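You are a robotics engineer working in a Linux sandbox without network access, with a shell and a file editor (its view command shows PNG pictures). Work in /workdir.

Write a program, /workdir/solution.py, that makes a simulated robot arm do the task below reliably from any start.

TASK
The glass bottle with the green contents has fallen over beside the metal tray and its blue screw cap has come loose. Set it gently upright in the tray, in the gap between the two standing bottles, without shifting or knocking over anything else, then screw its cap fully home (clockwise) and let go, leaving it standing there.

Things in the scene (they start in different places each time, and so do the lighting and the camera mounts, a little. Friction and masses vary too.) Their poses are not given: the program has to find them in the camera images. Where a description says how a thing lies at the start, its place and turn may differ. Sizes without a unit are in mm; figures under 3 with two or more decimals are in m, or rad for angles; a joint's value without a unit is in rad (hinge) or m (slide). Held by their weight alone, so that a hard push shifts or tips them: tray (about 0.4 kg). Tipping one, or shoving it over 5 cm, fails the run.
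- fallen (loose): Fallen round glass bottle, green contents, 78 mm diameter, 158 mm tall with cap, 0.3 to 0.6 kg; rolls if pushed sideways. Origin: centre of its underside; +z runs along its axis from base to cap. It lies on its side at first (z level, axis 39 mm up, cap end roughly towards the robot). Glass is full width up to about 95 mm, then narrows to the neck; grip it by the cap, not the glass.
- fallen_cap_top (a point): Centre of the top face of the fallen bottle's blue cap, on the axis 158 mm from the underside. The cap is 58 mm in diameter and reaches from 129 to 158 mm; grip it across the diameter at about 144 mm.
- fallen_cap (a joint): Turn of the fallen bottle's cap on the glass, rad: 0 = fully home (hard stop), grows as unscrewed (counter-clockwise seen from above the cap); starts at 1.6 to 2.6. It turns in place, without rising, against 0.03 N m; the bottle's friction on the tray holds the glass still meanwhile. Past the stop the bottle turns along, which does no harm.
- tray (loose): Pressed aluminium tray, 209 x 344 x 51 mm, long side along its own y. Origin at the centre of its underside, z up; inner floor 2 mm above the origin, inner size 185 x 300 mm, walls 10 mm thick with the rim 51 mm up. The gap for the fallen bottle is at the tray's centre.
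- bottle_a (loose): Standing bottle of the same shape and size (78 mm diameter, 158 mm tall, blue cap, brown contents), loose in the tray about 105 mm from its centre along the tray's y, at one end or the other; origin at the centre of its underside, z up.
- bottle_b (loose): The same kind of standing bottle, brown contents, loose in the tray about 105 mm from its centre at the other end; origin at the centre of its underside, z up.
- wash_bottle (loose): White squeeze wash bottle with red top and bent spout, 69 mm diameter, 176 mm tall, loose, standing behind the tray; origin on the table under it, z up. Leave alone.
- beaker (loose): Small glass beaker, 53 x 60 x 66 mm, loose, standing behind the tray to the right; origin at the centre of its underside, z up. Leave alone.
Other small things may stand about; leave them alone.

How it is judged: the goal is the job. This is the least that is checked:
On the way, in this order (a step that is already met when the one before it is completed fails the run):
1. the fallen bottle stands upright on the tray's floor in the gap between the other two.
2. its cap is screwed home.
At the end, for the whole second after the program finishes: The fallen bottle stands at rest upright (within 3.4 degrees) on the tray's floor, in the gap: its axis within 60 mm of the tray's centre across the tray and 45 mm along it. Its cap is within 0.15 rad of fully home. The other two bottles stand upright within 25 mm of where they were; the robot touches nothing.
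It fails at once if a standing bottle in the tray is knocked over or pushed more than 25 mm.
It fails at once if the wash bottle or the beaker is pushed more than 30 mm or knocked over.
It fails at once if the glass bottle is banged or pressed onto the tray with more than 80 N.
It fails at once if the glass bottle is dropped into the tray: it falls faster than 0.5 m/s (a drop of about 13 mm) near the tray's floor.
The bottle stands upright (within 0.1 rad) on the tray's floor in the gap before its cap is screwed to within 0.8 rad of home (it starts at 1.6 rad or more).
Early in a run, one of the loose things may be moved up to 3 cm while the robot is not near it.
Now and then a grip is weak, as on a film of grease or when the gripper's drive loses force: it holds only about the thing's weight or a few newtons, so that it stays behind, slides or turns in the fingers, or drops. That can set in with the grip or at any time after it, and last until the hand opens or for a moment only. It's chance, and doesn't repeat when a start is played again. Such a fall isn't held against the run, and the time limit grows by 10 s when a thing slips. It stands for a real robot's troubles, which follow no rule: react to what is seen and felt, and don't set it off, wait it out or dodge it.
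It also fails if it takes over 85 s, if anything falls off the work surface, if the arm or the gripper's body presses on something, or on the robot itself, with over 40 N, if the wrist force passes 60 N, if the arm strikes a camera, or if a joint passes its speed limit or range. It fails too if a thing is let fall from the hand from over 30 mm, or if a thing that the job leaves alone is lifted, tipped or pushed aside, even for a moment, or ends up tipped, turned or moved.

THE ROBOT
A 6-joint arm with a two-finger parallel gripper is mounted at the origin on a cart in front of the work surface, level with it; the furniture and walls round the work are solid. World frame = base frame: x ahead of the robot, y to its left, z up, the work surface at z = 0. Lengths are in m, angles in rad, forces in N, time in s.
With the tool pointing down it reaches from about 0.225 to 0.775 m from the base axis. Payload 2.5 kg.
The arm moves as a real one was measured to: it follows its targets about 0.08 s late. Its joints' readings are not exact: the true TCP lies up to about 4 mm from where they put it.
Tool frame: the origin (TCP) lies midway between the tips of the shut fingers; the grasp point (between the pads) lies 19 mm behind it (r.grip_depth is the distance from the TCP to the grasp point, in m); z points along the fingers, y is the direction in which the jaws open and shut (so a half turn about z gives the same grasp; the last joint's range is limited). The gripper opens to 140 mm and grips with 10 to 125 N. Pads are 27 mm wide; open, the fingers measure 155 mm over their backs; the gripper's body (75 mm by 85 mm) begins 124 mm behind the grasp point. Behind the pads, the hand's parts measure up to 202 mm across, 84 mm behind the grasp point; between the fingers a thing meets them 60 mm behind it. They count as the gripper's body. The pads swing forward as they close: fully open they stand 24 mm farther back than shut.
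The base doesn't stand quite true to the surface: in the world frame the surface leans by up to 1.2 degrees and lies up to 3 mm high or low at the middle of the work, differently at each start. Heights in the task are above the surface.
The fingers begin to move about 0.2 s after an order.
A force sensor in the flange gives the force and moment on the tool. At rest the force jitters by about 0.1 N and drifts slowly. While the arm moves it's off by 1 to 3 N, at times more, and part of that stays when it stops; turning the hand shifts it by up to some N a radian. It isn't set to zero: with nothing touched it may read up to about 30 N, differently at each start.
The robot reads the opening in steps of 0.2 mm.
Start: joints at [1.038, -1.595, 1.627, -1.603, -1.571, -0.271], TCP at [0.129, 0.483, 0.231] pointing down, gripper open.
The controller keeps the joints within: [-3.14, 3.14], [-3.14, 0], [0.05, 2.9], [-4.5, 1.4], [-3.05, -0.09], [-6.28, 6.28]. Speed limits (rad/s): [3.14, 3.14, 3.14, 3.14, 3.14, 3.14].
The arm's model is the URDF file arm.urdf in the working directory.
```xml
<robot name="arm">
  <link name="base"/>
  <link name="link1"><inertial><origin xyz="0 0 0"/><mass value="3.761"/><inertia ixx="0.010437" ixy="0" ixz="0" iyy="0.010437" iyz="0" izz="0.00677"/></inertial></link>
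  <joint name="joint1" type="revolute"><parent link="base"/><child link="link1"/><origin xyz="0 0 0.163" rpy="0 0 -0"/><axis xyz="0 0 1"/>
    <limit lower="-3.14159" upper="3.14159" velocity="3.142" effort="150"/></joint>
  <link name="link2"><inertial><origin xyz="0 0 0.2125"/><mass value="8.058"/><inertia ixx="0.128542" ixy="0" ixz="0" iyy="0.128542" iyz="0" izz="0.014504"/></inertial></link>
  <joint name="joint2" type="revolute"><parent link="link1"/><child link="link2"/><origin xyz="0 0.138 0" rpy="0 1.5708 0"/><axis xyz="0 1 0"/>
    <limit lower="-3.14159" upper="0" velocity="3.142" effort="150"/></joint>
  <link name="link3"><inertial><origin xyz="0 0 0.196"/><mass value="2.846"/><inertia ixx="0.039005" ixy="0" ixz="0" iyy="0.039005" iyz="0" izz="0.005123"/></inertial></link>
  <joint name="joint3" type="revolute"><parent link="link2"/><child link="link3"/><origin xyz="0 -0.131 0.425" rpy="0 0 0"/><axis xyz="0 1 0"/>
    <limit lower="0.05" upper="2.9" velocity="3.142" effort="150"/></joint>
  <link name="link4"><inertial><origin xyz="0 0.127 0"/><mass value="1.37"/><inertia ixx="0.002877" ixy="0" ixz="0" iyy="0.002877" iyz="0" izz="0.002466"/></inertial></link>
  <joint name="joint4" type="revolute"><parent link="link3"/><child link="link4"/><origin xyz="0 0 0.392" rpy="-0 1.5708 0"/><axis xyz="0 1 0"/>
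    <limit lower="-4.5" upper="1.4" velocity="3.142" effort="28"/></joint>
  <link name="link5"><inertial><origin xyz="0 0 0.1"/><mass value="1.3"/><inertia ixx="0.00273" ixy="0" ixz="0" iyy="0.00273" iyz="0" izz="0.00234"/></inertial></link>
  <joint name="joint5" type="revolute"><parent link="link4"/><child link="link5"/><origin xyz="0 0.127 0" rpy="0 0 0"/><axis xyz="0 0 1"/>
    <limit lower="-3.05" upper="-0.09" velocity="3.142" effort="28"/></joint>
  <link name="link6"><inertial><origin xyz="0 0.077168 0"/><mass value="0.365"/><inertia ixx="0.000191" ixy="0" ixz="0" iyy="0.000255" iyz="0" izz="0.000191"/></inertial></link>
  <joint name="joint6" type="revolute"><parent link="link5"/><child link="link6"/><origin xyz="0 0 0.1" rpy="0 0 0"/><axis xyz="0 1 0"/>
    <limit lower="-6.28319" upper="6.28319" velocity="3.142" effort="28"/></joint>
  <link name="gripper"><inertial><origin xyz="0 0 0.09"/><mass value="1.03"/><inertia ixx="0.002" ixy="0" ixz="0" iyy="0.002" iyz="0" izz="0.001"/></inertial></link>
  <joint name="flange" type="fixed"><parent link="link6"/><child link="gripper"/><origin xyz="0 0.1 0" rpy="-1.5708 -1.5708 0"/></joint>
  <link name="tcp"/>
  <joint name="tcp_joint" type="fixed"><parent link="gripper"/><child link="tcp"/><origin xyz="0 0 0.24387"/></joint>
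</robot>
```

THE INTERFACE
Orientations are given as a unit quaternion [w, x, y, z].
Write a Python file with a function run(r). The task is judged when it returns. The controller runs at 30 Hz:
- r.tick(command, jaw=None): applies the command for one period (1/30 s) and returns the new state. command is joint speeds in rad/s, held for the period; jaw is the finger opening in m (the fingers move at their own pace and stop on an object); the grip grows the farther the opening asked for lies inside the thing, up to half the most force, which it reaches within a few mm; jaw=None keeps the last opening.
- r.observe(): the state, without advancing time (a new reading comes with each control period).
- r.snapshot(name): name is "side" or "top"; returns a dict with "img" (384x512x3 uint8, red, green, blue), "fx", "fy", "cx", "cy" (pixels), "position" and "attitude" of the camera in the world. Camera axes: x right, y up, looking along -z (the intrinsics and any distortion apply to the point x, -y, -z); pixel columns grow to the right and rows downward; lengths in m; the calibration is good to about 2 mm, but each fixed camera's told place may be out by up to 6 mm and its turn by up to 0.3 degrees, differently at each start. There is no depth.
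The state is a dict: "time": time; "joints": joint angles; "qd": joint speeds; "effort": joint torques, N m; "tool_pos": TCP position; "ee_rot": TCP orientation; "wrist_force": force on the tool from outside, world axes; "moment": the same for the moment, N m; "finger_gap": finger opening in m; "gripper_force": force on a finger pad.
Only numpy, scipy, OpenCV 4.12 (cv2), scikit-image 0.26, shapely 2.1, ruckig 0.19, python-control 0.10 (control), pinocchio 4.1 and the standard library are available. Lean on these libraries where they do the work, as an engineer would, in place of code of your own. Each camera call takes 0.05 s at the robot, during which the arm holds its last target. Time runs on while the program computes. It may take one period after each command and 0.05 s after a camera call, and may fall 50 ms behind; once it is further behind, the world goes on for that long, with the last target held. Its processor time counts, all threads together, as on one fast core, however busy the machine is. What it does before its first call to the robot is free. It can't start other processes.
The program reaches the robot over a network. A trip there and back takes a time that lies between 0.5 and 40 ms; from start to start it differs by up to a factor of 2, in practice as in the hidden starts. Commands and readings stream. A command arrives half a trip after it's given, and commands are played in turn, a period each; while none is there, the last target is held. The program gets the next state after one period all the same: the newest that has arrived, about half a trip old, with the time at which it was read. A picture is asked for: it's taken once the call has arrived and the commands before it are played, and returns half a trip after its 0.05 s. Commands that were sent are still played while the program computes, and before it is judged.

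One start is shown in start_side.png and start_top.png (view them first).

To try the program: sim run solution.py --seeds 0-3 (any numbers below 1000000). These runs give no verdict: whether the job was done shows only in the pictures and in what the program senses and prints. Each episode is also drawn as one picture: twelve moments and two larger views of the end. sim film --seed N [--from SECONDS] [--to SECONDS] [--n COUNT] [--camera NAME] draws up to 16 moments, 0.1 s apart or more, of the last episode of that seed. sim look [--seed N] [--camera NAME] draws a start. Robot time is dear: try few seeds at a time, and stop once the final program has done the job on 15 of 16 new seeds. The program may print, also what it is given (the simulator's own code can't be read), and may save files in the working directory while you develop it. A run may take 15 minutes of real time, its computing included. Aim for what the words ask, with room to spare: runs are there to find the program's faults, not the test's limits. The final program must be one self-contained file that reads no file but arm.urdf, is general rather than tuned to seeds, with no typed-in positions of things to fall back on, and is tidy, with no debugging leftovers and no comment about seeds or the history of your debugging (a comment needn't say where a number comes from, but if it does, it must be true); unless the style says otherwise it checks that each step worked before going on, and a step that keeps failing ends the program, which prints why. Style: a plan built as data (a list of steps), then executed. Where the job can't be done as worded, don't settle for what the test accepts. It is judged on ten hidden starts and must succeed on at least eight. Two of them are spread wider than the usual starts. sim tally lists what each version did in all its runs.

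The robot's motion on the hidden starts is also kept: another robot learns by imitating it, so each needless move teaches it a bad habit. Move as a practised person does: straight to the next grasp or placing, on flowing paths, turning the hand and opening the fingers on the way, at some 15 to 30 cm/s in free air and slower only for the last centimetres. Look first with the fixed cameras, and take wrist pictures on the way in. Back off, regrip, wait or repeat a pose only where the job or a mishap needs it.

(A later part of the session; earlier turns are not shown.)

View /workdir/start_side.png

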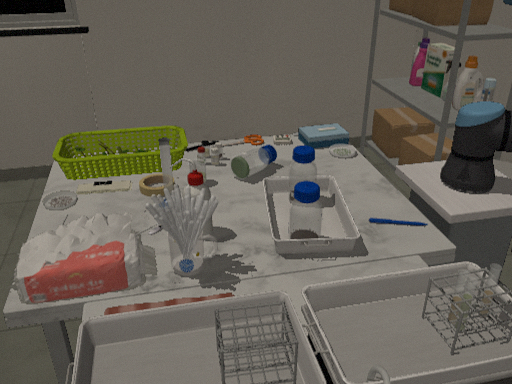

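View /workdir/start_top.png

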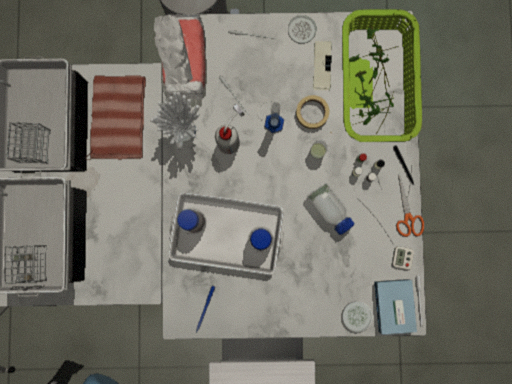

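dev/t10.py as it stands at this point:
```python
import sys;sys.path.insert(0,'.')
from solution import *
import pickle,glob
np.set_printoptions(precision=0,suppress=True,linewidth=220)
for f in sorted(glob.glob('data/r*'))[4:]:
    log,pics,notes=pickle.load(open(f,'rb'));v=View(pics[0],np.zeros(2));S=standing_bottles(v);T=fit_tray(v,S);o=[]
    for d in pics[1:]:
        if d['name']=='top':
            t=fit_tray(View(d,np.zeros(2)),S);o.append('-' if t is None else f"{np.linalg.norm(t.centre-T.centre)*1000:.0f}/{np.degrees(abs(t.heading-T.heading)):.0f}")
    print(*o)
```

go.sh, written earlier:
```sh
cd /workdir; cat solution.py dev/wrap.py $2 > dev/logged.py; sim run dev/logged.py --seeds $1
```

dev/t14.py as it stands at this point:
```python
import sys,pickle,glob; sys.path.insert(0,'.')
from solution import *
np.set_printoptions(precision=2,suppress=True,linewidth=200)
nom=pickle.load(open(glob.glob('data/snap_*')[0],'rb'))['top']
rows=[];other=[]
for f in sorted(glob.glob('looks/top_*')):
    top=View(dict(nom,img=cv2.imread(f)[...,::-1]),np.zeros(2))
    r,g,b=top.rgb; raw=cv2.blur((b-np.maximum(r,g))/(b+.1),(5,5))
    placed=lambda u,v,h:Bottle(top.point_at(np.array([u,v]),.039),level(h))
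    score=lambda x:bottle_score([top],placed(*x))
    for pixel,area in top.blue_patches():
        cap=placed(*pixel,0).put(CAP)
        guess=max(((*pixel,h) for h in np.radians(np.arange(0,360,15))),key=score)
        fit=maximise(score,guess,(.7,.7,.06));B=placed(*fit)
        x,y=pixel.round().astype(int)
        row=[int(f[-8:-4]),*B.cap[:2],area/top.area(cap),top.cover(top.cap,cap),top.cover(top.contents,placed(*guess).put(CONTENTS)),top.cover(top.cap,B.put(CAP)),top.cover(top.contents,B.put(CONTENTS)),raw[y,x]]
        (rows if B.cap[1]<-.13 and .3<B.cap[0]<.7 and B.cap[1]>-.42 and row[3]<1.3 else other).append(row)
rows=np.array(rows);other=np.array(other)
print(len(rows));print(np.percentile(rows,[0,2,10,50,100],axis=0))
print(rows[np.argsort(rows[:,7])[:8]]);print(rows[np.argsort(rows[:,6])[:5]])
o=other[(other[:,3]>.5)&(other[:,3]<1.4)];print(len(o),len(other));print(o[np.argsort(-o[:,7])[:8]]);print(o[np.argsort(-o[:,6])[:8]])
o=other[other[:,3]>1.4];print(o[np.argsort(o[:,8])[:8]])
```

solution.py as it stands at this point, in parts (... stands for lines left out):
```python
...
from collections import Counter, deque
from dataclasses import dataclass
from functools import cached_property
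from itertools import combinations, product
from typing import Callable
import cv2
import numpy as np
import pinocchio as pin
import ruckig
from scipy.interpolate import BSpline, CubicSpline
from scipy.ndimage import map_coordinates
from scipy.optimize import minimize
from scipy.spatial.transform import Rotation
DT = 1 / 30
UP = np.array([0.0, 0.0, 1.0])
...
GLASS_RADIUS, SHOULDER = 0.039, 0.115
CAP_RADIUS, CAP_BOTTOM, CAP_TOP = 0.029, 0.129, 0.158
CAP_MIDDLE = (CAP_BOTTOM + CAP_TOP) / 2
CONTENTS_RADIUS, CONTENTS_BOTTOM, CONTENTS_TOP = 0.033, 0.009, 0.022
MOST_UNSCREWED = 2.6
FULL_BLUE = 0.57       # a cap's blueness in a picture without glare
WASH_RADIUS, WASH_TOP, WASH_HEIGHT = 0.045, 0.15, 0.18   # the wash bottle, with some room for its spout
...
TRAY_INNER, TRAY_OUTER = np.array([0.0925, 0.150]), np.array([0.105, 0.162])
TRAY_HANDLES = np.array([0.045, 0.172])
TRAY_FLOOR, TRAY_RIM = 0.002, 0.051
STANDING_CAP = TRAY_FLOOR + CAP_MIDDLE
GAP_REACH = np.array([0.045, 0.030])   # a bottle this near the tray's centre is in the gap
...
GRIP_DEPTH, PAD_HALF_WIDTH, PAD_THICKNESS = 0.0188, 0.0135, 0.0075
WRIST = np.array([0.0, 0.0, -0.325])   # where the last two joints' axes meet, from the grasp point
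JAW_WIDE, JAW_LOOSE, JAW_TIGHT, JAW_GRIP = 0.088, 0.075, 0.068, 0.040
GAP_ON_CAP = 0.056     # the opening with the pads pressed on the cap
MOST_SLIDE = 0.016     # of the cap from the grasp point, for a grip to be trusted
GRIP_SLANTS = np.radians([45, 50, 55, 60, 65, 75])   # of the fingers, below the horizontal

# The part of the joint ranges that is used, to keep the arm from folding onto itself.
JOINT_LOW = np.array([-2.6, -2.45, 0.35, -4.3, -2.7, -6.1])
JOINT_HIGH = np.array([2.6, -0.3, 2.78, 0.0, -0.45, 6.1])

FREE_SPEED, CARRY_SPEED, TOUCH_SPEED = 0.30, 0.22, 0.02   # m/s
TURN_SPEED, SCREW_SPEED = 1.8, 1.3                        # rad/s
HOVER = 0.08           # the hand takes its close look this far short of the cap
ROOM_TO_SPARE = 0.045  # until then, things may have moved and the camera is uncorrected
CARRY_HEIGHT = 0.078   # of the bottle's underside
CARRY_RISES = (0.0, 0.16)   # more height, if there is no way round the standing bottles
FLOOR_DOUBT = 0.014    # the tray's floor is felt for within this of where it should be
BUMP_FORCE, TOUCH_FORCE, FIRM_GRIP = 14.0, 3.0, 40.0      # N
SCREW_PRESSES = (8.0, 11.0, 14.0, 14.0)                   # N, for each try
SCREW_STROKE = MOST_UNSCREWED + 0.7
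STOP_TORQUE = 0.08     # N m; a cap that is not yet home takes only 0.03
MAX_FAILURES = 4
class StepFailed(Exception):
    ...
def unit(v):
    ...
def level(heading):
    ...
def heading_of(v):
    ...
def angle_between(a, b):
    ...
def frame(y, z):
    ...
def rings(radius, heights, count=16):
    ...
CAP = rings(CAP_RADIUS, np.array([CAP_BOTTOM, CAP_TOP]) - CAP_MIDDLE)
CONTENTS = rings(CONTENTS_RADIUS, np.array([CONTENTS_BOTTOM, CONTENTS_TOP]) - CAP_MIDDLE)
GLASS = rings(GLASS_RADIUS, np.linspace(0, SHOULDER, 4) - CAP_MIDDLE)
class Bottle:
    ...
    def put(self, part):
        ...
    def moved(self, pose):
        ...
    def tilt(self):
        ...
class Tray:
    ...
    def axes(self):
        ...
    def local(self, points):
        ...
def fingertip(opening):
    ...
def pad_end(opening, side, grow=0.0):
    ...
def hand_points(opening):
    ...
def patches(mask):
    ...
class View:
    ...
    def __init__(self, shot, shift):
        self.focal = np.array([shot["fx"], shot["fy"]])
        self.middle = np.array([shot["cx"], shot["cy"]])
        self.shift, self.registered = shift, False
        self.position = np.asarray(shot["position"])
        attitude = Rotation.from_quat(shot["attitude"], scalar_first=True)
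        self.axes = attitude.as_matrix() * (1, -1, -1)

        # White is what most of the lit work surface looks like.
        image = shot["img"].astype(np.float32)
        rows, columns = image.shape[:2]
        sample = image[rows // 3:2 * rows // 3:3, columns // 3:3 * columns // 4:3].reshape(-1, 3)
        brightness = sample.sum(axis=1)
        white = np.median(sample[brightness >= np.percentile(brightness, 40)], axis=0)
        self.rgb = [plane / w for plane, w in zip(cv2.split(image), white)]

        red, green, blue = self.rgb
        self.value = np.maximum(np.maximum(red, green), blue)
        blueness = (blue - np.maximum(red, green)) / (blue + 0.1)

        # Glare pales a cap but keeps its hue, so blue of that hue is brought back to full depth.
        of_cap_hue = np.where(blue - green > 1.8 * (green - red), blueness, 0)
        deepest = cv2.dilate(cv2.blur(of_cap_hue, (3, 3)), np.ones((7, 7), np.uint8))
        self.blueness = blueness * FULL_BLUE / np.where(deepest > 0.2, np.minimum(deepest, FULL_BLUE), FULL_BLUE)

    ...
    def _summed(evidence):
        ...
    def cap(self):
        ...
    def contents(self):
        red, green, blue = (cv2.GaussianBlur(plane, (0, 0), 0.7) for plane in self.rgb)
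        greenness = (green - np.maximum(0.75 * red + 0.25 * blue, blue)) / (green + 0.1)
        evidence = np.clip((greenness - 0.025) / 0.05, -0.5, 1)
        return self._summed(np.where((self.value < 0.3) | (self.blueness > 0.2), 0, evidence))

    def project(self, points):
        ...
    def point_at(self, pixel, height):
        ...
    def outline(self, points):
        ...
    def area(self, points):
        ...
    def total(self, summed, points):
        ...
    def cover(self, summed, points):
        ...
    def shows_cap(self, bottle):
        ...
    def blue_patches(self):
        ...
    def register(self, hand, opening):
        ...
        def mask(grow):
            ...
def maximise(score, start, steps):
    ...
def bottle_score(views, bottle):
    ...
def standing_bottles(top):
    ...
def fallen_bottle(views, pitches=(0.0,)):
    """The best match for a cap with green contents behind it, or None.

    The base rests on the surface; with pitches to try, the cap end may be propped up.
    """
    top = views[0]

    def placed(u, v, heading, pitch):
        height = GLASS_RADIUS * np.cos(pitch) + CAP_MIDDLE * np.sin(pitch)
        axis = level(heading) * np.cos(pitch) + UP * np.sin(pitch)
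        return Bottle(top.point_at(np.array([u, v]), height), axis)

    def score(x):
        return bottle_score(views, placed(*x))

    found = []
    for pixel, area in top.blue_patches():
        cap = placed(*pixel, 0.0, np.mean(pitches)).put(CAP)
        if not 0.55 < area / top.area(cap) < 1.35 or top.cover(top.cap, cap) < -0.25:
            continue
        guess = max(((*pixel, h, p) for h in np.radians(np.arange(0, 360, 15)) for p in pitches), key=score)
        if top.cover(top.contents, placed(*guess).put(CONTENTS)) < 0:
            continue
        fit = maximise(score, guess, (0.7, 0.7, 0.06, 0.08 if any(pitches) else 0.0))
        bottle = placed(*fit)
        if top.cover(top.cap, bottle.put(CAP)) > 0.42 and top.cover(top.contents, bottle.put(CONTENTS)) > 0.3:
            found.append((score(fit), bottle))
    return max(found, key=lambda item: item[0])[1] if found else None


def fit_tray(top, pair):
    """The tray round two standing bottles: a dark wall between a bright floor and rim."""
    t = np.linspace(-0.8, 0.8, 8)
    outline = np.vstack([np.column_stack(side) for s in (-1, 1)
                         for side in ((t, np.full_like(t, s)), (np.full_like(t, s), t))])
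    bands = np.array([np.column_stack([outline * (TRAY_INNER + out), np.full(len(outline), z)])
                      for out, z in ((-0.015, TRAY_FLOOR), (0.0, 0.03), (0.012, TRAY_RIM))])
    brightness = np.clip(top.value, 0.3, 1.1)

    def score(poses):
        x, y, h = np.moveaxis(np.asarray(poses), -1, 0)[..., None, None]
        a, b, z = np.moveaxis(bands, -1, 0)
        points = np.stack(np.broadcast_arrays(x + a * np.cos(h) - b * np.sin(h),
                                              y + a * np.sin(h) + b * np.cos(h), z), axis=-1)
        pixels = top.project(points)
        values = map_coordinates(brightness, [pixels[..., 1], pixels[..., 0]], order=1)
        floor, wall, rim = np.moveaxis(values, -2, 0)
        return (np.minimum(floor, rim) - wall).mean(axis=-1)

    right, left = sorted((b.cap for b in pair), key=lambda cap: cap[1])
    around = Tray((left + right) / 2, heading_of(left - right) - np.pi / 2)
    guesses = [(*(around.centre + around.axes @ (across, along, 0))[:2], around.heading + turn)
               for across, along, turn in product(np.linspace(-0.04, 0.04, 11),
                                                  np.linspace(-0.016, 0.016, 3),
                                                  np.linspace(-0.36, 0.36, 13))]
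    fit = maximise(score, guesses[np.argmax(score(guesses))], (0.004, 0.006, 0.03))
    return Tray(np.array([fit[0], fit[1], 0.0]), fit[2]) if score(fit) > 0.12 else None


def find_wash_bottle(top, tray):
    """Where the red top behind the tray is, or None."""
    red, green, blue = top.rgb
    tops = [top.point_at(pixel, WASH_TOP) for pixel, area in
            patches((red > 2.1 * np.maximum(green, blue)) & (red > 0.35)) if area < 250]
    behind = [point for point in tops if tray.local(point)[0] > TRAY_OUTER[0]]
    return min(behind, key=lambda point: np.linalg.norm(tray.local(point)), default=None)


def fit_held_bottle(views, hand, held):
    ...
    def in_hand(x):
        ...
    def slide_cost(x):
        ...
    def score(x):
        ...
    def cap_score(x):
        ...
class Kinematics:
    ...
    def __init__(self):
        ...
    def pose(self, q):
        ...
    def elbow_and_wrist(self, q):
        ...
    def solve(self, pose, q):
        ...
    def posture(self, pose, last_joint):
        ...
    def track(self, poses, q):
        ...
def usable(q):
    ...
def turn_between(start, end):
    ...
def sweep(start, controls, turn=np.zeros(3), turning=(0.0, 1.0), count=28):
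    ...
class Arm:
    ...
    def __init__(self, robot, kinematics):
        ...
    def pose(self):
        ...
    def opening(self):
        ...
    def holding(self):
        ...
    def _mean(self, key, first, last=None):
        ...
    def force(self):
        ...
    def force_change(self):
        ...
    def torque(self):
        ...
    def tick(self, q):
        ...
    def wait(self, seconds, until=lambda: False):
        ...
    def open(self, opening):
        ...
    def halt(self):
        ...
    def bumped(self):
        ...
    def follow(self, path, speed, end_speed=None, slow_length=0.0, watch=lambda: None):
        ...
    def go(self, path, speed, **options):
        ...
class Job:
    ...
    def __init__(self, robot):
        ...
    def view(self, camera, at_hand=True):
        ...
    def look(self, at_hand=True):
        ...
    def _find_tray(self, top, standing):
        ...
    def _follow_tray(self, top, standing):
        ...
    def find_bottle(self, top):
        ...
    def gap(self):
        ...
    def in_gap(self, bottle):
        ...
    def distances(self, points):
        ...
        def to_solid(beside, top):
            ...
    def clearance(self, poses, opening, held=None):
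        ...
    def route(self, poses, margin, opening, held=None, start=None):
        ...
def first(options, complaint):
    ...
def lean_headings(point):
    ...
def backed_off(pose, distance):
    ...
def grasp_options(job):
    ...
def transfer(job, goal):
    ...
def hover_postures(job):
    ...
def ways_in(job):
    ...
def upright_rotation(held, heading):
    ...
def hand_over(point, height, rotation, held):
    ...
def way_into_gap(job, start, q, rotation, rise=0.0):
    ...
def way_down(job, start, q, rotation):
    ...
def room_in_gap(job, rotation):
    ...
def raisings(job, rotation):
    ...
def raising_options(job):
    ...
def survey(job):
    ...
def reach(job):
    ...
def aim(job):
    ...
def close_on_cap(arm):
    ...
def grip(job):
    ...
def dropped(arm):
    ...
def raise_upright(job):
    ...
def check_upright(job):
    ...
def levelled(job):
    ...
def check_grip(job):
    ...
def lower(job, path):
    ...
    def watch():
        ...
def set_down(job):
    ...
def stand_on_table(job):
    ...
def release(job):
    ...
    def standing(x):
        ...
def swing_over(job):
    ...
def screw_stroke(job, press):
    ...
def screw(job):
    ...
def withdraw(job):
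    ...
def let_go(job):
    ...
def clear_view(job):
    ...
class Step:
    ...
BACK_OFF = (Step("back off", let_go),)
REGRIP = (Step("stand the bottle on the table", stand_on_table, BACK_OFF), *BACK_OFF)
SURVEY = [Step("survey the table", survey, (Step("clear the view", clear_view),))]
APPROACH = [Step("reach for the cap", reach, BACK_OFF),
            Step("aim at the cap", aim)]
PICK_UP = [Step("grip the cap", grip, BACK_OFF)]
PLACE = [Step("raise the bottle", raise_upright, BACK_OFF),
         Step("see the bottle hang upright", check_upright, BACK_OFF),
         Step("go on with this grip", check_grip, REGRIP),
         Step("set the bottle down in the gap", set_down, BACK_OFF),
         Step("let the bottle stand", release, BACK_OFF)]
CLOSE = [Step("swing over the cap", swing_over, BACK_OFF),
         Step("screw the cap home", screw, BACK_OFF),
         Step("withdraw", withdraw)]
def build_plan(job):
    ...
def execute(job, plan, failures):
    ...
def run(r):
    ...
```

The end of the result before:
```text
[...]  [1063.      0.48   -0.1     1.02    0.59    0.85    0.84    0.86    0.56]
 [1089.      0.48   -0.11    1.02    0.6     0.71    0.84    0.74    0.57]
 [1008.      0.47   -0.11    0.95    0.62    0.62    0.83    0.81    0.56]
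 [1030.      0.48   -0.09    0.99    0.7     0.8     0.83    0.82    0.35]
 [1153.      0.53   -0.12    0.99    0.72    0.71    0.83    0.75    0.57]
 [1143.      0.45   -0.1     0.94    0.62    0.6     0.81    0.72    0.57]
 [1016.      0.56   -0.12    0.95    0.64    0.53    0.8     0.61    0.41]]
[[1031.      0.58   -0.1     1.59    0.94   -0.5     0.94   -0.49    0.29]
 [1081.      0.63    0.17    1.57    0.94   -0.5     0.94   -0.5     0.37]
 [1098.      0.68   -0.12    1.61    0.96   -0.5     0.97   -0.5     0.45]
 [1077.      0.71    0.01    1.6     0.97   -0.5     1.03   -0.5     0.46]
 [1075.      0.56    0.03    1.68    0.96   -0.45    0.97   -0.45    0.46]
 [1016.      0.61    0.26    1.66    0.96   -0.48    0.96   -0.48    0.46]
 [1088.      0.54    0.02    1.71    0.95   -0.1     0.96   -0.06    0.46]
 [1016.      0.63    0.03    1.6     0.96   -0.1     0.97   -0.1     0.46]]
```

```bash
cd /workdir && cat > dev/t15.py <<'E'
import sys,pickle,glob; sys.path.insert(0,'.')
from solution import *
np.set_printoptions(precision=3,suppress=True,linewidth=200)
nom=pickle.load(open(glob.glob('data/snap_*')[0],'rb'))['top']
T=[]
for s in sys.argv[1:]:
    img=cv2.imread(f'looks/top_{s}.png')
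    top=View(dict(nom,img=img[...,::-1]),np.zeros(2))
    red, green, blue = (cv2.GaussianBlur(plane, (0, 0), 0.7) for plane in top.rgb)
    g1 = (green - np.maximum(0.75 * red + 0.25 * blue, blue)) / (green + 0.1)
    g2 = (green - (red+blue)/2) / (green + 0.1)
    g3 = g1-cv2.medianBlur(np.clip(g1*400+128,0,255).astype(np.uint8),17)/400+128/400
    sl=np.s_[180:310,290:410]
    f=lambda g:np.dstack([np.clip(g[sl]*1200+128,0,255).astype(np.uint8)]*3)
    wb=np.clip(np.dstack(top.rgb[::-1])[sl]*220,0,255).astype(np.uint8)
    T.append(cv2.resize(np.hstack([wb,f(g1),f(g2),f(g3)]),None,fx=2.6,fy=2.6,interpolation=cv2.INTER_NEAREST))
cv2.imwrite('/tmp/a.png',np.vstack(T))
E
python dev/t15.py 1019 1007 1080 1031 1000
```

View /tmp/a.png

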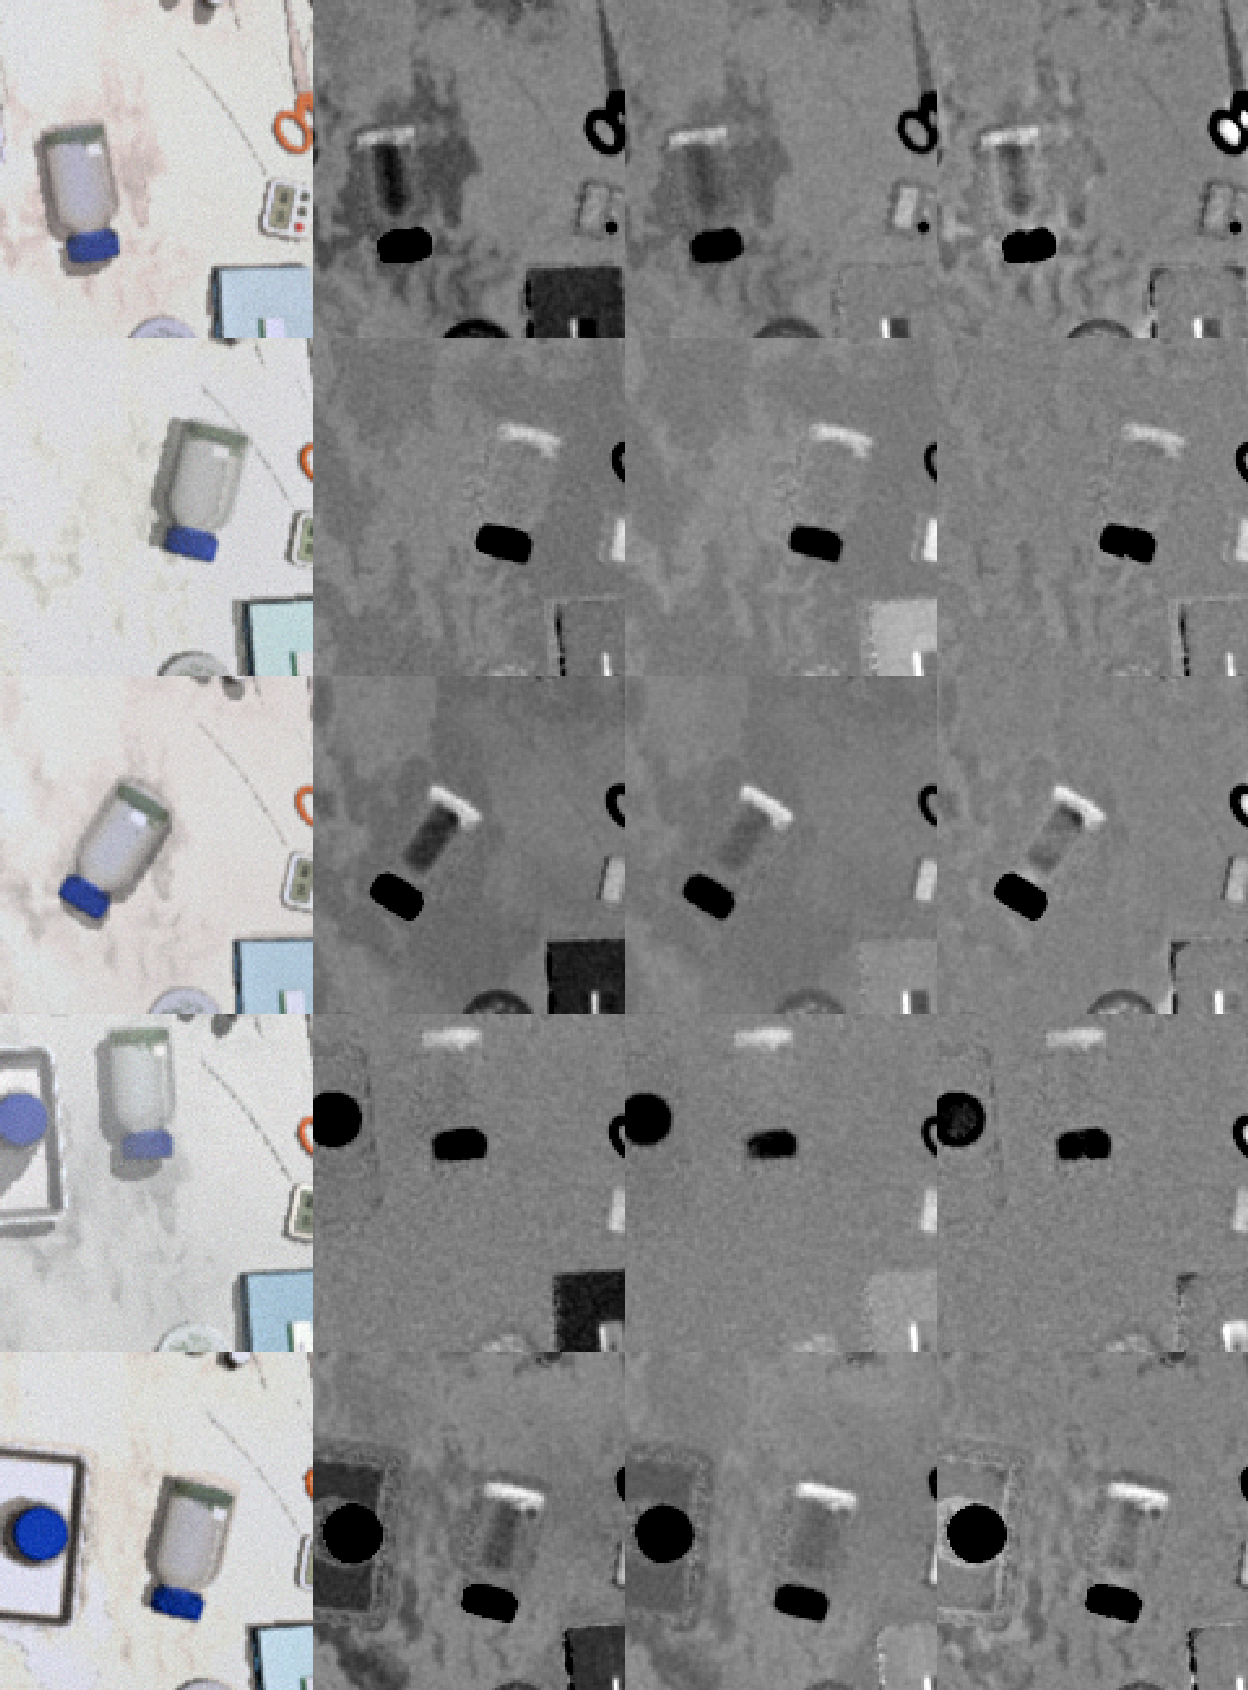

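```bash
cd /workdir && python - <<'E'
s=open('solution.py').read()
old="""        evidence = np.clip((greenness - 0.025) / 0.05, -0.5, 1)
"""
new="""        tint = np.clip(cv2.blur(np.clip(greenness, -0.06, 0.02), (15, 15)), -0.03, 0)   # of coloured light
        evidence = np.clip((greenness - tint - 0.025) / 0.05, -0.5, 1)
"""
assert old in s
s=s.replace(old,new)
old=s[s.index('def fit_tray'):s.index('    right, left = sorted')]
new=old.replace('a dark wall between a bright floor and rim."""','a dark wall inside a bright rim."""')
new=new.replace("""        return (np.minimum(floor, rim) - wall).mean(axis=-1)
""","""        wall_stands_out = np.minimum(floor, rim) - wall
        rim_stands_out = rim - np.maximum(wall, outside)   # where shadows lie beside it
        return (np.maximum(wall_stands_out, 0) + np.maximum(rim_stands_out, 0)).mean(axis=-1)
""").replace("floor, wall, rim = np","floor, wall, rim, outside = np").replace("""((-0.015, TRAY_FLOOR), (0.0, 0.03), (0.012, TRAY_RIM))])""","""((-0.015, TRAY_FLOOR), (0.0, 0.03), (0.009, TRAY_RIM), (0.02, TRAY_RIM))])""")
s=s.replace(old,new)
open('solution.py','w').write(s)
E
sed -i 's/B.cap\[1\]<-.13/B.cap[1]<-.08/' dev/t14.py; python dev/t14.py
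cat > dev/t16.py <<'E'
import sys,pickle,glob; sys.path.insert(0,'.');sys.path.insert(0,'dev')
import solution as S, sol_v1 as O
from solution import *
np.set_printoptions(precision=3,suppress=True,linewidth=200)
nom=pickle.load(open(glob.glob('data/snap_*')[0],'rb'))['top']
last=[0]
def spy(M):
    m=M.maximise
    def f(score,a,b):
        r=m(score,a,b);last[:]=[score(r),r];return r
    M.maximise=f
spy(S);spy(O)
R=[];tiles={}
for f in sorted(glob.glob('looks/top_*')):
    img=cv2.imread(f)
    v=View(dict(nom,img=img[...,::-1]),np.zeros(2)); st=standing_bottles(v)
    fit_tray(v,st);a=list(last);O.fit_tray(v,st);b=list(last)
    T=Tray(np.r_[a[1][:2],0],a[1][2])
    R.append([int(f[-8:-4]),a[0],b[0],np.linalg.norm((a[1]-b[1])[:2]),abs(a[1][2]-b[1][2]),*T.local((st[0].cap+st[1].cap)/2)])
    big=cv2.resize(img,None,fx=3,fy=3,interpolation=cv2.INTER_CUBIC)
    c=np.array([T.centre+T.axes@(x*.1025,y*.16,.051) for x,y in((1,1),(1,-1),(-1,-1),(-1,1))])
    cv2.polylines(big,[(v.project(c)*3+1).round().astype(np.int32)],True,(0,0,255),1)
    x,y=(v.project(T.centre)*3).astype(int);t=big[y-150:y+150,x-210:x+210].copy();cv2.putText(t,f[-8:-4]+f' {a[0]:.2f}',(5,20),0,.6,(0,255,255),2);tiles[R[-1][0]]=t
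R=np.array(R);print(np.percentile(R,[0,2,10,50,90,100],axis=0));print(R[np.argsort(R[:,1])[:8]]);print(R[np.argsort(-R[:,3])[:6]])
ids=list(dict.fromkeys([*R[np.argsort(-R[:,3])[:4],0],*R[np.argsort(R[:,1])[:12],0]]))[:12]
t=[tiles[int(i)] for i in ids];cv2.imwrite('/tmp/a.png',np.vstack([np.hstack(t[i:i+3]) for i in range(0,12,3)]))
E
python dev/t16.py
```

View /tmp/a.png

```text
160
[[1000.      0.35   -0.35    0.87    0.32    0.09    0.6     0.28    0.23]
 [1003.18    0.37   -0.33    0.89    0.39    0.34    0.64    0.46    0.39]
 [1015.9     0.4    -0.29    0.91    0.5     0.43    0.71    0.6     0.43]
 [1079.5     0.46   -0.23    0.96    0.7     0.63    0.8     0.77    0.56]
 [1159.      0.59   -0.09    1.13    0.88    0.86    1.      0.9     0.59]]
[[1019.      0.42   -0.18    0.96    0.78    0.09    0.78    0.28    0.42]
 [1007.      0.47   -0.29    0.95    0.71    0.34    0.78    0.34    0.39]
 [1031.      0.55   -0.24    0.89    0.7     0.37    0.75    0.43    0.23]
 [1091.      0.51   -0.29    1.02    0.49    0.4     0.69    0.45    0.44]
 [1075.      0.51   -0.23    1.      0.81    0.31    0.8     0.47    0.41]
 [1003.      0.46   -0.26    0.94    0.71    0.45    0.72    0.48    0.57]
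 [1035.      0.44   -0.26    0.91    0.71    0.3     0.72    0.49    0.45]
 [1080.      0.45   -0.17    0.94    0.52    0.42    0.8     0.49    0.48]]
[[1121.      0.52   -0.31    0.98    0.38    0.83    0.6     0.85    0.56]
 [1068.      0.43   -0.31    0.95    0.48    0.48    0.61    0.7     0.56]
 [1069.      0.44   -0.2     0.89    0.5     0.64    0.63    0.72    0.51]
 [1088.      0.45   -0.19    0.95    0.44    0.41    0.64    0.57    0.42]
 [1102.      0.35   -0.26    0.87    0.69    0.6     0.65    0.88    0.57]]
319 639
[[1072.      0.31    0.17    0.63   -0.66    0.75   -0.65    0.79    0.29]
 [1009.      0.34    0.19    0.59   -0.69    0.68   -0.7     0.68    0.27]
 [1111.      0.88   -0.04    0.87    0.41    0.54    0.38    0.6     0.16]
 [1096.      0.85   -0.05    0.92    0.45    0.51    0.45    0.59    0.15]
 [1002.      0.86   -0.06    0.93    0.44    0.38    0.42    0.56    0.16]
 [1106.      0.32    0.18    0.6    -0.69    0.55   -0.66    0.56    0.28]
 [1110.      0.87   -0.04    0.85    0.47    0.43    0.43    0.55    0.19]
 [1067.      0.87   -0.03    0.9     0.49    0.52    0.48    0.53    0.15]]
[[1139.      0.89   -0.02    0.93    0.54   -0.33    0.54   -0.28    0.16]
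 [1032.      0.9    -0.06    0.84    0.46   -0.47    0.51   -0.47    0.16]
 [1042.      0.86   -0.04    0.84    0.47   -0.43    0.5    -0.41    0.18]
 [1107.      0.86   -0.04    0.83    0.43   -0.45    0.5    -0.42    0.21]
 [1086.      0.86   -0.04    0.82    0.43   -0.46    0.48   -0.45    0.18]
 [1072.      0.86   -0.06    0.88    0.46   -0.38    0.48   -0.34    0.15]
 [1067.      0.87   -0.03    0.9     0.49    0.52    0.48    0.53    0.15]
 [1136.      0.85   -0.03    0.87    0.46   -0.26    0.47   -0.24    0.16]]
[[1031.      0.58   -0.1     1.59    0.94   -0.23    0.91   -0.16    0.29]
 [1081.      0.63    0.17    1.57    0.94   -0.47    0.94   -0.47    0.37]
 [1098.      0.68   -0.12    1.61    0.96   -0.46    0.97   -0.46    0.45]
 [1077.      0.71    0.01    1.6     0.97   -0.48    1.03   -0.48    0.46]
 [1075.      0.56    0.03    1.68    0.96   -0.43    0.97   -0.44    0.46]
 [1016.      0.61    0.26    1.66    0.96   -0.43    0.96   -0.43    0.46]
 [1088.      0.54    0.02    1.71    0.95   -0.1     0.96   -0.04    0.46]
 [1016.      0.63    0.03    1.6     0.96   -0.1     0.97   -0.08    0.46]]
[[1000.       0.174    0.07     0.       0.      -0.019   -0.005]
 [1003.18     0.281    0.145    0.       0.      -0.015   -0.003]
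 [1015.9      0.4      0.226    0.       0.001   -0.01    -0.003]
 [1079.5      0.487    0.397    0.001    0.005    0.002   -0.   ]
 [1143.1      0.556    0.474    0.002    0.014    0.011    0.002]
 [1159.       0.617    0.524    0.037    0.085    0.019    0.004]]
[[1037.       0.174    0.07     0.037    0.085   -0.002    0.002]
 [1022.       0.256    0.097    0.       0.004   -0.004   -0.002]
 [1117.       0.264    0.124    0.001    0.004    0.008   -0.003]
 [1073.       0.276    0.14     0.001    0.012   -0.006   -0.001]
 [1081.       0.303    0.174    0.001    0.014    0.015    0.   ]
 [1077.       0.32     0.205    0.001    0.005    0.019    0.002]
 [1063.       0.339    0.19     0.002    0.002    0.008   -0.   ]
 [1065.       0.346    0.166    0.003    0.01    -0.008    0.001]]
[[1037.       0.174    0.07     0.037    0.085   -0.002    0.002]
 [1074.       0.445    0.367    0.003    0.006    0.002   -0.   ]
 [1065.       0.346    0.166    0.003    0.01    -0.008    0.001]
 [1154.       0.525    0.447    0.003    0.006    0.006    0.001]
 [1005.       0.516    0.404    0.003    0.001    0.011    0.002]
 [1069.       0.403    0.255    0.003    0.004    0.004   -0.   ]]
```

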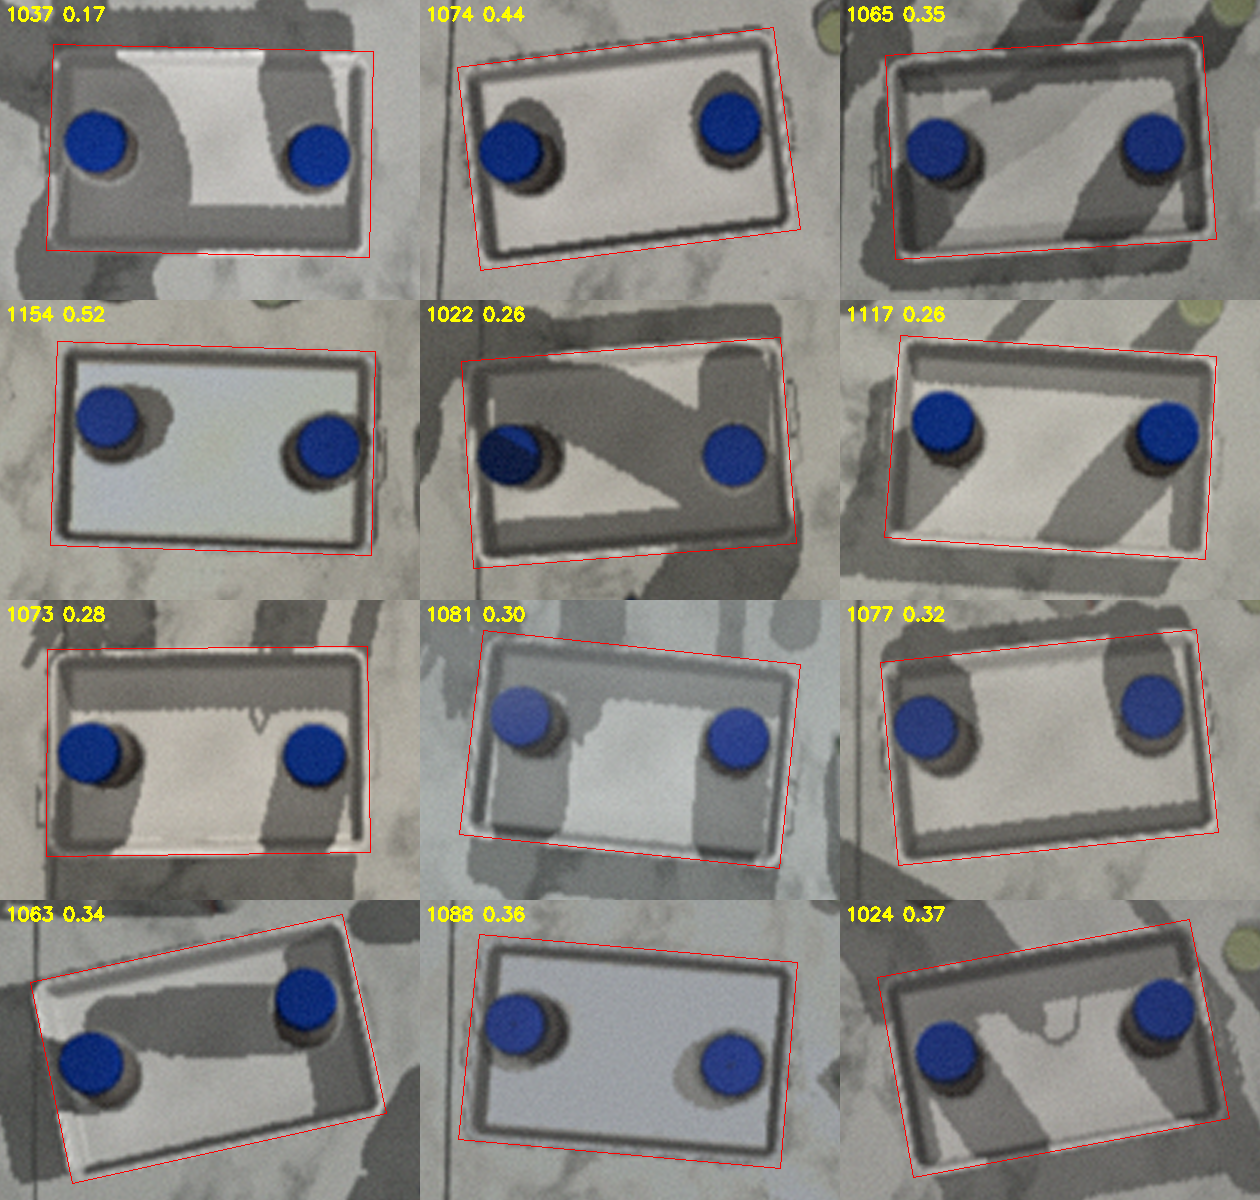

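```bash
cd /workdir && python - <<'E'
s=open('solution.py').read()
def rep(a,b):
    global s
    assert a in s,a
    s=s.replace(a,b)
rep("""        cap = placed(*pixel, 0.0, np.mean(pitches)).put(CAP)
        if not 0.55 < area / top.area(cap) < 1.35 or top.cover(top.cap, cap) < -0.25:
            continue
""","""        cap = placed(*pixel, 0.0, np.mean(pitches)).put(CAP)
        cap_sized = 0.55 < area / top.area(cap) < 1.35
        if not cap_sized or top.cover(top.cap, cap) < -0.25 or np.hypot(*cap.mean(axis=0)[:2]) > REACH:
            continue
""")
rep("put(CONTENTS)) < 0:","put(CONTENTS)) < -0.2:")
rep("bottle.put(CONTENTS)) > 0.3:","bottle.put(CONTENTS)) > 0.05:")
rep("JOINT_HIGH = np.array([2.6, -0.3, 2.78, 0.0, -0.45, 6.1])\n","JOINT_HIGH = np.array([2.6, -0.3, 2.78, 0.0, -0.45, 6.1])\nREACH = 0.8            # from the base axis; the bottle is not looked for any farther out\n")
rep("deepest > 0.2,","deepest > 0.18,")
open('solution.py','w').write(s)
E
cat > dev/t17.py <<'E'
import sys,pickle,glob; sys.path.insert(0,'.')
from solution import *
np.set_printoptions(precision=2,suppress=True,linewidth=200)
nom=pickle.load(open(glob.glob('data/snap_*')[0],'rb'))['top']
for k in (2.1,1.7,1.5,1.35):
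  A=[];miss=[]
  for f in sorted(glob.glob('looks/top_*')):
    v=View(dict(nom,img=cv2.imread(f)[...,::-1]),np.zeros(2));r,g,b=v.rgb
    P=[(*v.point_at(p,.15)[:2],a) for p,a in patches((r>k*np.maximum(g,b))&(r>.35)) if a<250]
    P=[p for p in P if p[0]>.55]
    w=[p for p in P if abs(p[1]-.1)<.12 and p[0]<.88]
    if len(w)!=1:miss.append(f[-8:-4])
    else:A.append(w[0])
    o=[p for p in P if p not in w]
    if o and k<2 and len(A)%30==0:print('  other',np.array(o).ravel())
  print(k,miss,np.percentile(A,[0,50,100],axis=0).T.ravel())
E
python dev/t17.py; python dev/t13.py; python dev/t10.py
```

```text
2.1 ['1013', '1051', '1053', '1081', '1098', '1107', '1117', '1128', '1129', '1130', '1139'] [  0.73   0.79   0.88   0.02   0.1    0.16  65.    91.   102.  ]
  other [  0.91   0.45 101.     0.81   0.44 135.     0.76   0.47  71.  ]
  other [  0.97   0.42 238.     0.92   0.43 231.     0.87   0.42 230.     0.82   0.43 246.     0.56  -0.41 202.  ]
  other [  0.57  -0.42 163.  ]
  other [  1.01   0.42 194.     0.96   0.43 179.     0.91   0.41 161.     0.86   0.43 195.     0.8    0.42 217.     0.56  -0.4  217.  ]
  other [  0.97   0.4  143.     0.92   0.42 124.     0.87   0.39 110.     0.82   0.42  98.  ]
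1.7 ['1013', '1051', '1107', '1117', '1128', '1129', '1130', '1139'] [  0.73   0.79   0.88   0.02   0.1    0.16  71.   100.   113.  ]
  other [  0.57  -0.42 231.  ]
1.5 ['1013', '1051', '1107', '1117', '1128', '1129', '1130', '1139'] [  0.73   0.79   0.88   0.02   0.1    0.16  89.   107.5  119.  ]
1.35 ['1013', '1051', '1107', '1117', '1128', '1129', '1130', '1139'] [  0.73   0.79   0.88   0.02   0.1    0.16  95.   114.5  130.  ]
looks/top_1007.png 2 [0.89 0.93] True True [0.78 0.34]
looks/top_1019.png 2 [0.88 0.85] True True [0.78 0.28]
looks/top_1053.png 2 [0.88 0.92] True False [0.73 0.79]
looks/top_1081.png 2 [0.8  0.86] True False [0.82 0.76]
looks/top_1098.png 2 [0.85 0.84] True False [0.72 0.74]
0
0/0 0/0 1/0 1/0
0/0 0/0 0/0 1/1
0/0 0/0 1/0 1/0
0/0 0/0 1/0 1/1
0/0 0/0 2/1 2/0
0/0 0/0 0/0 0/0
0/0 0/0 0/0 0/0
0/0 0/0 0/0 0/0
0/0 0/0 2/1 1/0 1/0 1/0 0/0 2/1 1/0
0/0 0/0 0/0 1/0
0/0 1/0 0/0 2/1
0/0 0/0 0/0 0/0 0/0 0/0
0/0 0/0 0/0 1/1 1/0
0/0 0/0 0/0 0/0 0/0 1/0 0/0
0/0 0/0 0/0 0/0 0/0 0/0 0/0 1/1 2/1
0/0 0/0 0/0 1/0 0/0 0/0 1/0 2/1
0/0 0/0 0/0 0/0 0/0 0/0 0/0 1/0
0/0 0/0 0/0 0/0 0/0 1/0 0/0
1/0 1/0 1/1 2/0
0/0 0/0 0/0 0/0 0/0 0/0 1/0
0/0 0/0 1/0 1/0 1/0 1/0 1/0 1/0
0/0 0/0 0/0 2/0
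0/0 0/0 0/0 1/0 1/1 0/0 1/0 1/0
0/0 0/0 1/0 1/0 0/0 0/0 0/0 0/0 0/0 0/0 0/0 1/0 0/0 1/0 1/0
0/0 0/0 1/0 1/0 0/0 0/0 1/0 0/0
0/0 0/0 0/0 0/0 0/0 0/0 0/0 0/0
0/0 0/0 1/0 1/0 1/0 0/0 1/0 1/0
```

```bash
cd /workdir && sed -i 's/red > 2.1 \* np.maximum/red > 1.5 * np.maximum/' solution.py && python dev/t13.py && for s in 115 1019 1031 1037 1081; do bash dev/go.sh $s 2>&1 | grep -v "drawn\|1 run"; done
```

```text
looks/top_1007.png 2 [0.89 0.93] True True [0.78 0.34]
looks/top_1019.png 2 [0.88 0.85] True True [0.78 0.28]
0
seed 115: ran (17.94 s)
  peaks (forces smoothed over 0.04 s; joint_speed as a share of its limit): {'wrist_N': 9.69, 'joint_speed': 0.56}
  printed:
      0.0 survey the table   [ 0.4049 -0.2168  0.039 ] 90.0 None gap 139.9 [0. 0.] [0. 0.]
      3.5 reach for the cap  [ 0.4049 -0.2168  0.039 ] 90.0 None gap 88.0 [0. 0.] [0. 0.]
      3.5 aim at the cap     [ 0.3937 -0.2325  0.039 ] 90.0 None gap 88.0 [1.4 2.4] [0. 0.]
      5.0 grip the cap       [ 0.3937 -0.2325  0.039 ] 90.0 [1.1491 0.     0.9642] gap 55.2 [1.4 2.4] [0. 0.]
      7.2 raise the bottle   [ 0.4009 -0.1831  0.2215] 0.0 [1.1491 0.     0.9642] gap 55.2 [1.4 2.4] [0. 0.]
      7.2 see the bottle han [ 0.4013 -0.183   0.2274] 0.6 [-3.6547  0.     -2.4893] gap 55.2 [1.2 2. ] [-0.2  0.6]
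      7.2 go on with this gr [ 0.4013 -0.183   0.2274] 0.6 [-3.6547  0.     -2.4893] gap 55.2 [1.2 2. ] [-0.2  0.6]
     10.3 set the bottle dow [0.5852 0.0266 0.144 ] 0.0 [-3.6547  0.     -2.4893] gap 55.2 [1.2 2. ] [-0.2  0.6]
     10.7 let the bottle sta [0.5855 0.0249 0.144 ] 0.0 None gap 75.0 [1.6 0.8] [-0.2  0.6]
     12.1 swing over the cap [0.5855 0.0249 0.144 ] 0.0 None gap 75.0 [1.6 0.8] [-0.2  0.6]
     15.6 screw the cap home [0.5855 0.0249 0.144 ] 0.0 None gap 75.0 [1.6 0.8] [-0.2  0.6]
     16.5 withdraw           [0.5855 0.0249 0.144 ] 0.0 None gap 75.0 [1.6 0.8] [-1.4  0. ]
    16.5 s: the bottle stands in the gap with its cap home
    data/r1799224917661356170.pkl
seed 1019: ran (16.84 s)
  peaks (forces smoothed over 0.04 s; joint_speed as a share of its limit): {'wrist_N': 8.51, 'joint_speed': 0.56}
  printed:
      0.0 survey the table   [ 0.3982 -0.2016  0.039 ] 90.0 None gap 139.9 [0. 0.] [0. 0.]
      3.5 reach for the cap  [ 0.3982 -0.2016  0.039 ] 90.0 None gap 88.0 [0. 0.] [0. 0.]
      3.5 aim at the cap     [ 0.4257 -0.2034  0.039 ] 90.0 None gap 88.0 [0.6 4. ] [0. 0.]
      5.2 grip the cap       [ 0.4257 -0.2034  0.039 ] 90.0 [1.0607 0.     1.0607] gap 55.1 [0.6 4. ] [0. 0.]
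      7.5 raise the bottle   [ 0.4238 -0.1534  0.2215] 0.0 [1.0607 0.     1.0607] gap 54.9 [0.6 4. ] [0. 0.]
      7.5 see the bottle han [ 0.4244 -0.153   0.2227] 0.4 [-0.2799  0.      0.7314] gap 54.9 [0.2 3.6] [1.4 0.2]
      7.5 go on with this gr [ 0.4244 -0.153   0.2227] 0.4 [-0.2799  0.      0.7314] gap 54.9 [0.2 3.6] [1.4 0.2]
     10.3 set the bottle dow [0.5731 0.0721 0.1472] 0.0 [-0.2799  0.      0.7314] gap 54.9 [0.2 3.6] [1.4 0.2]
     10.7 let the bottle sta [0.5727 0.0696 0.1472] 0.0 None gap 75.0 [0.8 3.2] [1.4 0.2]
     11.9 swing over the cap [0.5727 0.0696 0.1472] 0.0 None gap 75.0 [0.8 3.2] [1.4 0.2]
     14.5 screw the cap home [0.5727 0.0696 0.1472] 0.0 None gap 75.0 [0.8 3.2] [1.4 0.2]
     15.4 withdraw           [0.5727 0.0696 0.1472] 0.0 None gap 75.0 [0.8 3.2] [0.8 0.2]
    15.4 s: the bottle stands in the gap with its cap home
    data/r1799224963967999548.pkl
seed 1031: ran (17.37 s)
  peaks (forces smoothed over 0.04 s; joint_speed as a share of its limit): {'wrist_N': 9.13, 'joint_speed': 0.56}
  printed:
      0.0 survey the table   [ 0.5346 -0.2324  0.039 ] 90.0 None gap 139.9 [0. 0.] [0. 0.]
      4.1 reach for the cap  [ 0.5346 -0.2324  0.039 ] 90.0 None gap 88.0 [0. 0.] [0. 0.]
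      4.1 aim at the cap     [ 0.5147 -0.2146  0.039 ] 90.0 None gap 88.0 [0.8 1.2] [0. 0.]
      5.6 grip the cap       [ 0.5147 -0.2146  0.039 ] 90.0 [1.0607 0.     1.0607] gap 55.4 [0.8 1.2] [0. 0.]
      7.8 raise the bottle   [ 0.4902 -0.171   0.2215] 0.0 [1.0607 0.     1.0607] gap 55.2 [0.8 1.2] [0. 0.]
      7.8 see the bottle han [ 0.4886 -0.1719  0.2236] 0.2 [ 0.9169  0.     -1.7828] gap 55.2 [0.8 1.2] [ 1.2 -1.8]
      7.8 go on with this gr [ 0.4886 -0.1719  0.2236] 0.2 [ 0.9169  0.     -1.7828] gap 55.2 [0.8 1.2] [ 1.2 -1.8]
     10.7 set the bottle dow [0.5428 0.0329 0.1444] 0.0 [ 0.9169  0.     -1.7828] gap 55.2 [0.8 1.2] [ 1.2 -1.8]
     11.1 let the bottle sta [0.5455 0.0338 0.1444] 0.0 None gap 75.0 [0.6 0.6] [ 1.2 -1.8]
     12.3 swing over the cap [0.5455 0.0338 0.1444] 0.0 None gap 75.0 [0.6 0.6] [ 1.2 -1.8]
     15.0 screw the cap home [0.5455 0.0338 0.1444] 0.0 None gap 75.0 [0.6 0.6] [ 1.2 -1.8]
     15.9 withdraw           [0.5455 0.0338 0.1444] 0.0 None gap 75.0 [0.6 0.6] [ 0.8 -2.4]
    15.9 s: the bottle stands in the gap with its cap home
    data/r1799225013903318313.pkl
seed 1037: ran (18.97 s, 0.06 s of it while the program computed)
  peaks (forces smoothed over 0.04 s; joint_speed as a share of its limit): {'wrist_N': 8.21, 'joint_speed': 0.56}
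  printed:
      0.0 survey the table   [ 0.4562 -0.2877  0.039 ] 90.0 None gap 139.9 [0. 0.] [0. 0.]
      4.2 reach for the cap  [ 0.4562 -0.2877  0.039 ] 90.0 None gap 88.0 [0. 0.] [0. 0.]
      4.2 aim at the cap     [ 0.482  -0.2801  0.039 ] 90.0 None gap 88.0 [2.8 3.4] [0. 0.]
      5.9 grip the cap       [ 0.482  -0.2801  0.039 ] 90.0 [1.0607 0.     1.0607] gap 55.2 [2.8 3.4] [0. 0.]
      8.1 raise the bottle   [ 0.473  -0.2309  0.2215] 0.0 [1.0607 0.     1.0607] gap 55.1 [2.8 3.4] [0. 0.]
      8.1 see the bottle han [ 0.4754 -0.2303  0.2249] 0.1 [-3.1049  0.      0.3515] gap 55.1 [3.2 3.2] [ 0.2 -2.6]
      8.1 go on with this gr [ 0.4754 -0.2303  0.2249] 0.1 [-3.1049  0.      0.3515] gap 55.1 [3.2 3.2] [ 0.2 -2.6]
     11.4 set the bottle dow [0.5745 0.0565 0.1431] 0.1 [-3.1049  0.      0.3515] gap 55.1 [3.2 3.2] [ 0.2 -2.6]
     11.8 let the bottle sta [0.5705 0.0569 0.1431] 0.0 None gap 75.0 [2.6 2. ] [ 0.2 -2.6]
     13.1 swing over the cap [0.5705 0.0569 0.1431] 0.0 None gap 75.0 [2.6 2. ] [ 0.2 -2.6]
     16.6 screw the cap home [0.5705 0.0569 0.1431] 0.0 None gap 75.0 [2.6 2. ] [ 0.2 -2.6]
     17.5 withdraw           [0.5705 0.0569 0.1431] 0.0 None gap 75.0 [2.6 2. ] [-0.8 -3.2]
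    17.5 s: the bottle stands in the gap with its cap home
    data/r1799225057250025609.pkl
seed 1081: ran (17.81 s)
  peaks (forces smoothed over 0.04 s; joint_speed as a share of its limit): {'wrist_N': 10.03, 'joint_speed': 0.57}
  printed:
      0.0 survey the table   [ 0.4568 -0.169   0.039 ] 90.0 None gap 139.9 [0. 0.] [0. 0.]
      3.4 reach for the cap  [ 0.4568 -0.169   0.039 ] 90.0 None gap 88.0 [0. 0.] [0. 0.]
      3.4 aim at the cap     [ 0.4445 -0.1806  0.039 ] 90.0 None gap 88.0 [-0.6  1.6] [0. 0.]
      4.9 grip the cap       [ 0.4445 -0.1806  0.039 ] 90.0 [1.0606 0.0001 1.0607] gap 55.4 [-0.6  1.6] [0. 0.]
      7.2 raise the bottle   [ 0.4411 -0.1307  0.2215] 0.0 [1.0606 0.0001 1.0607] gap 55.4 [-0.6  1.6] [0. 0.]
      7.2 see the bottle han [ 0.4394 -0.1313  0.2253] 0.7 [-0.4005  0.     -2.8965] gap 55.4 [-1.   0.4] [ 0.8 -1.6]
      7.2 go on with this gr [ 0.4394 -0.1313  0.2253] 0.7 [-0.4005  0.     -2.8965] gap 55.4 [-1.   0.4] [ 0.8 -1.6]
     10.2 set the bottle dow [0.5808 0.0727 0.1433] 0.0 [-0.4005  0.     -2.8965] gap 55.4 [-1.   0.4] [ 0.8 -1.6]
     10.6 let the bottle sta [0.5827 0.0714 0.1433] 0.0 None gap 75.0 [-0.6 -0. ] [ 0.8 -1.6]
     11.9 swing over the cap [0.5827 0.0714 0.1433] 0.0 None gap 75.0 [-0.6 -0. ] [ 0.8 -1.6]
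     15.4 screw the cap home [0.5827 0.0714 0.1433] 0.0 None gap 75.0 [-0.6 -0. ] [ 0.8 -1.6]
     16.4 withdraw           [0.5827 0.0714 0.1433] 0.0 None gap 75.0 [-0.6 -0. ] [ 0.  -2.2]
    16.4 s: the bottle stands in the gap with its cap home
    data/r1799225106323585870.pkl
```

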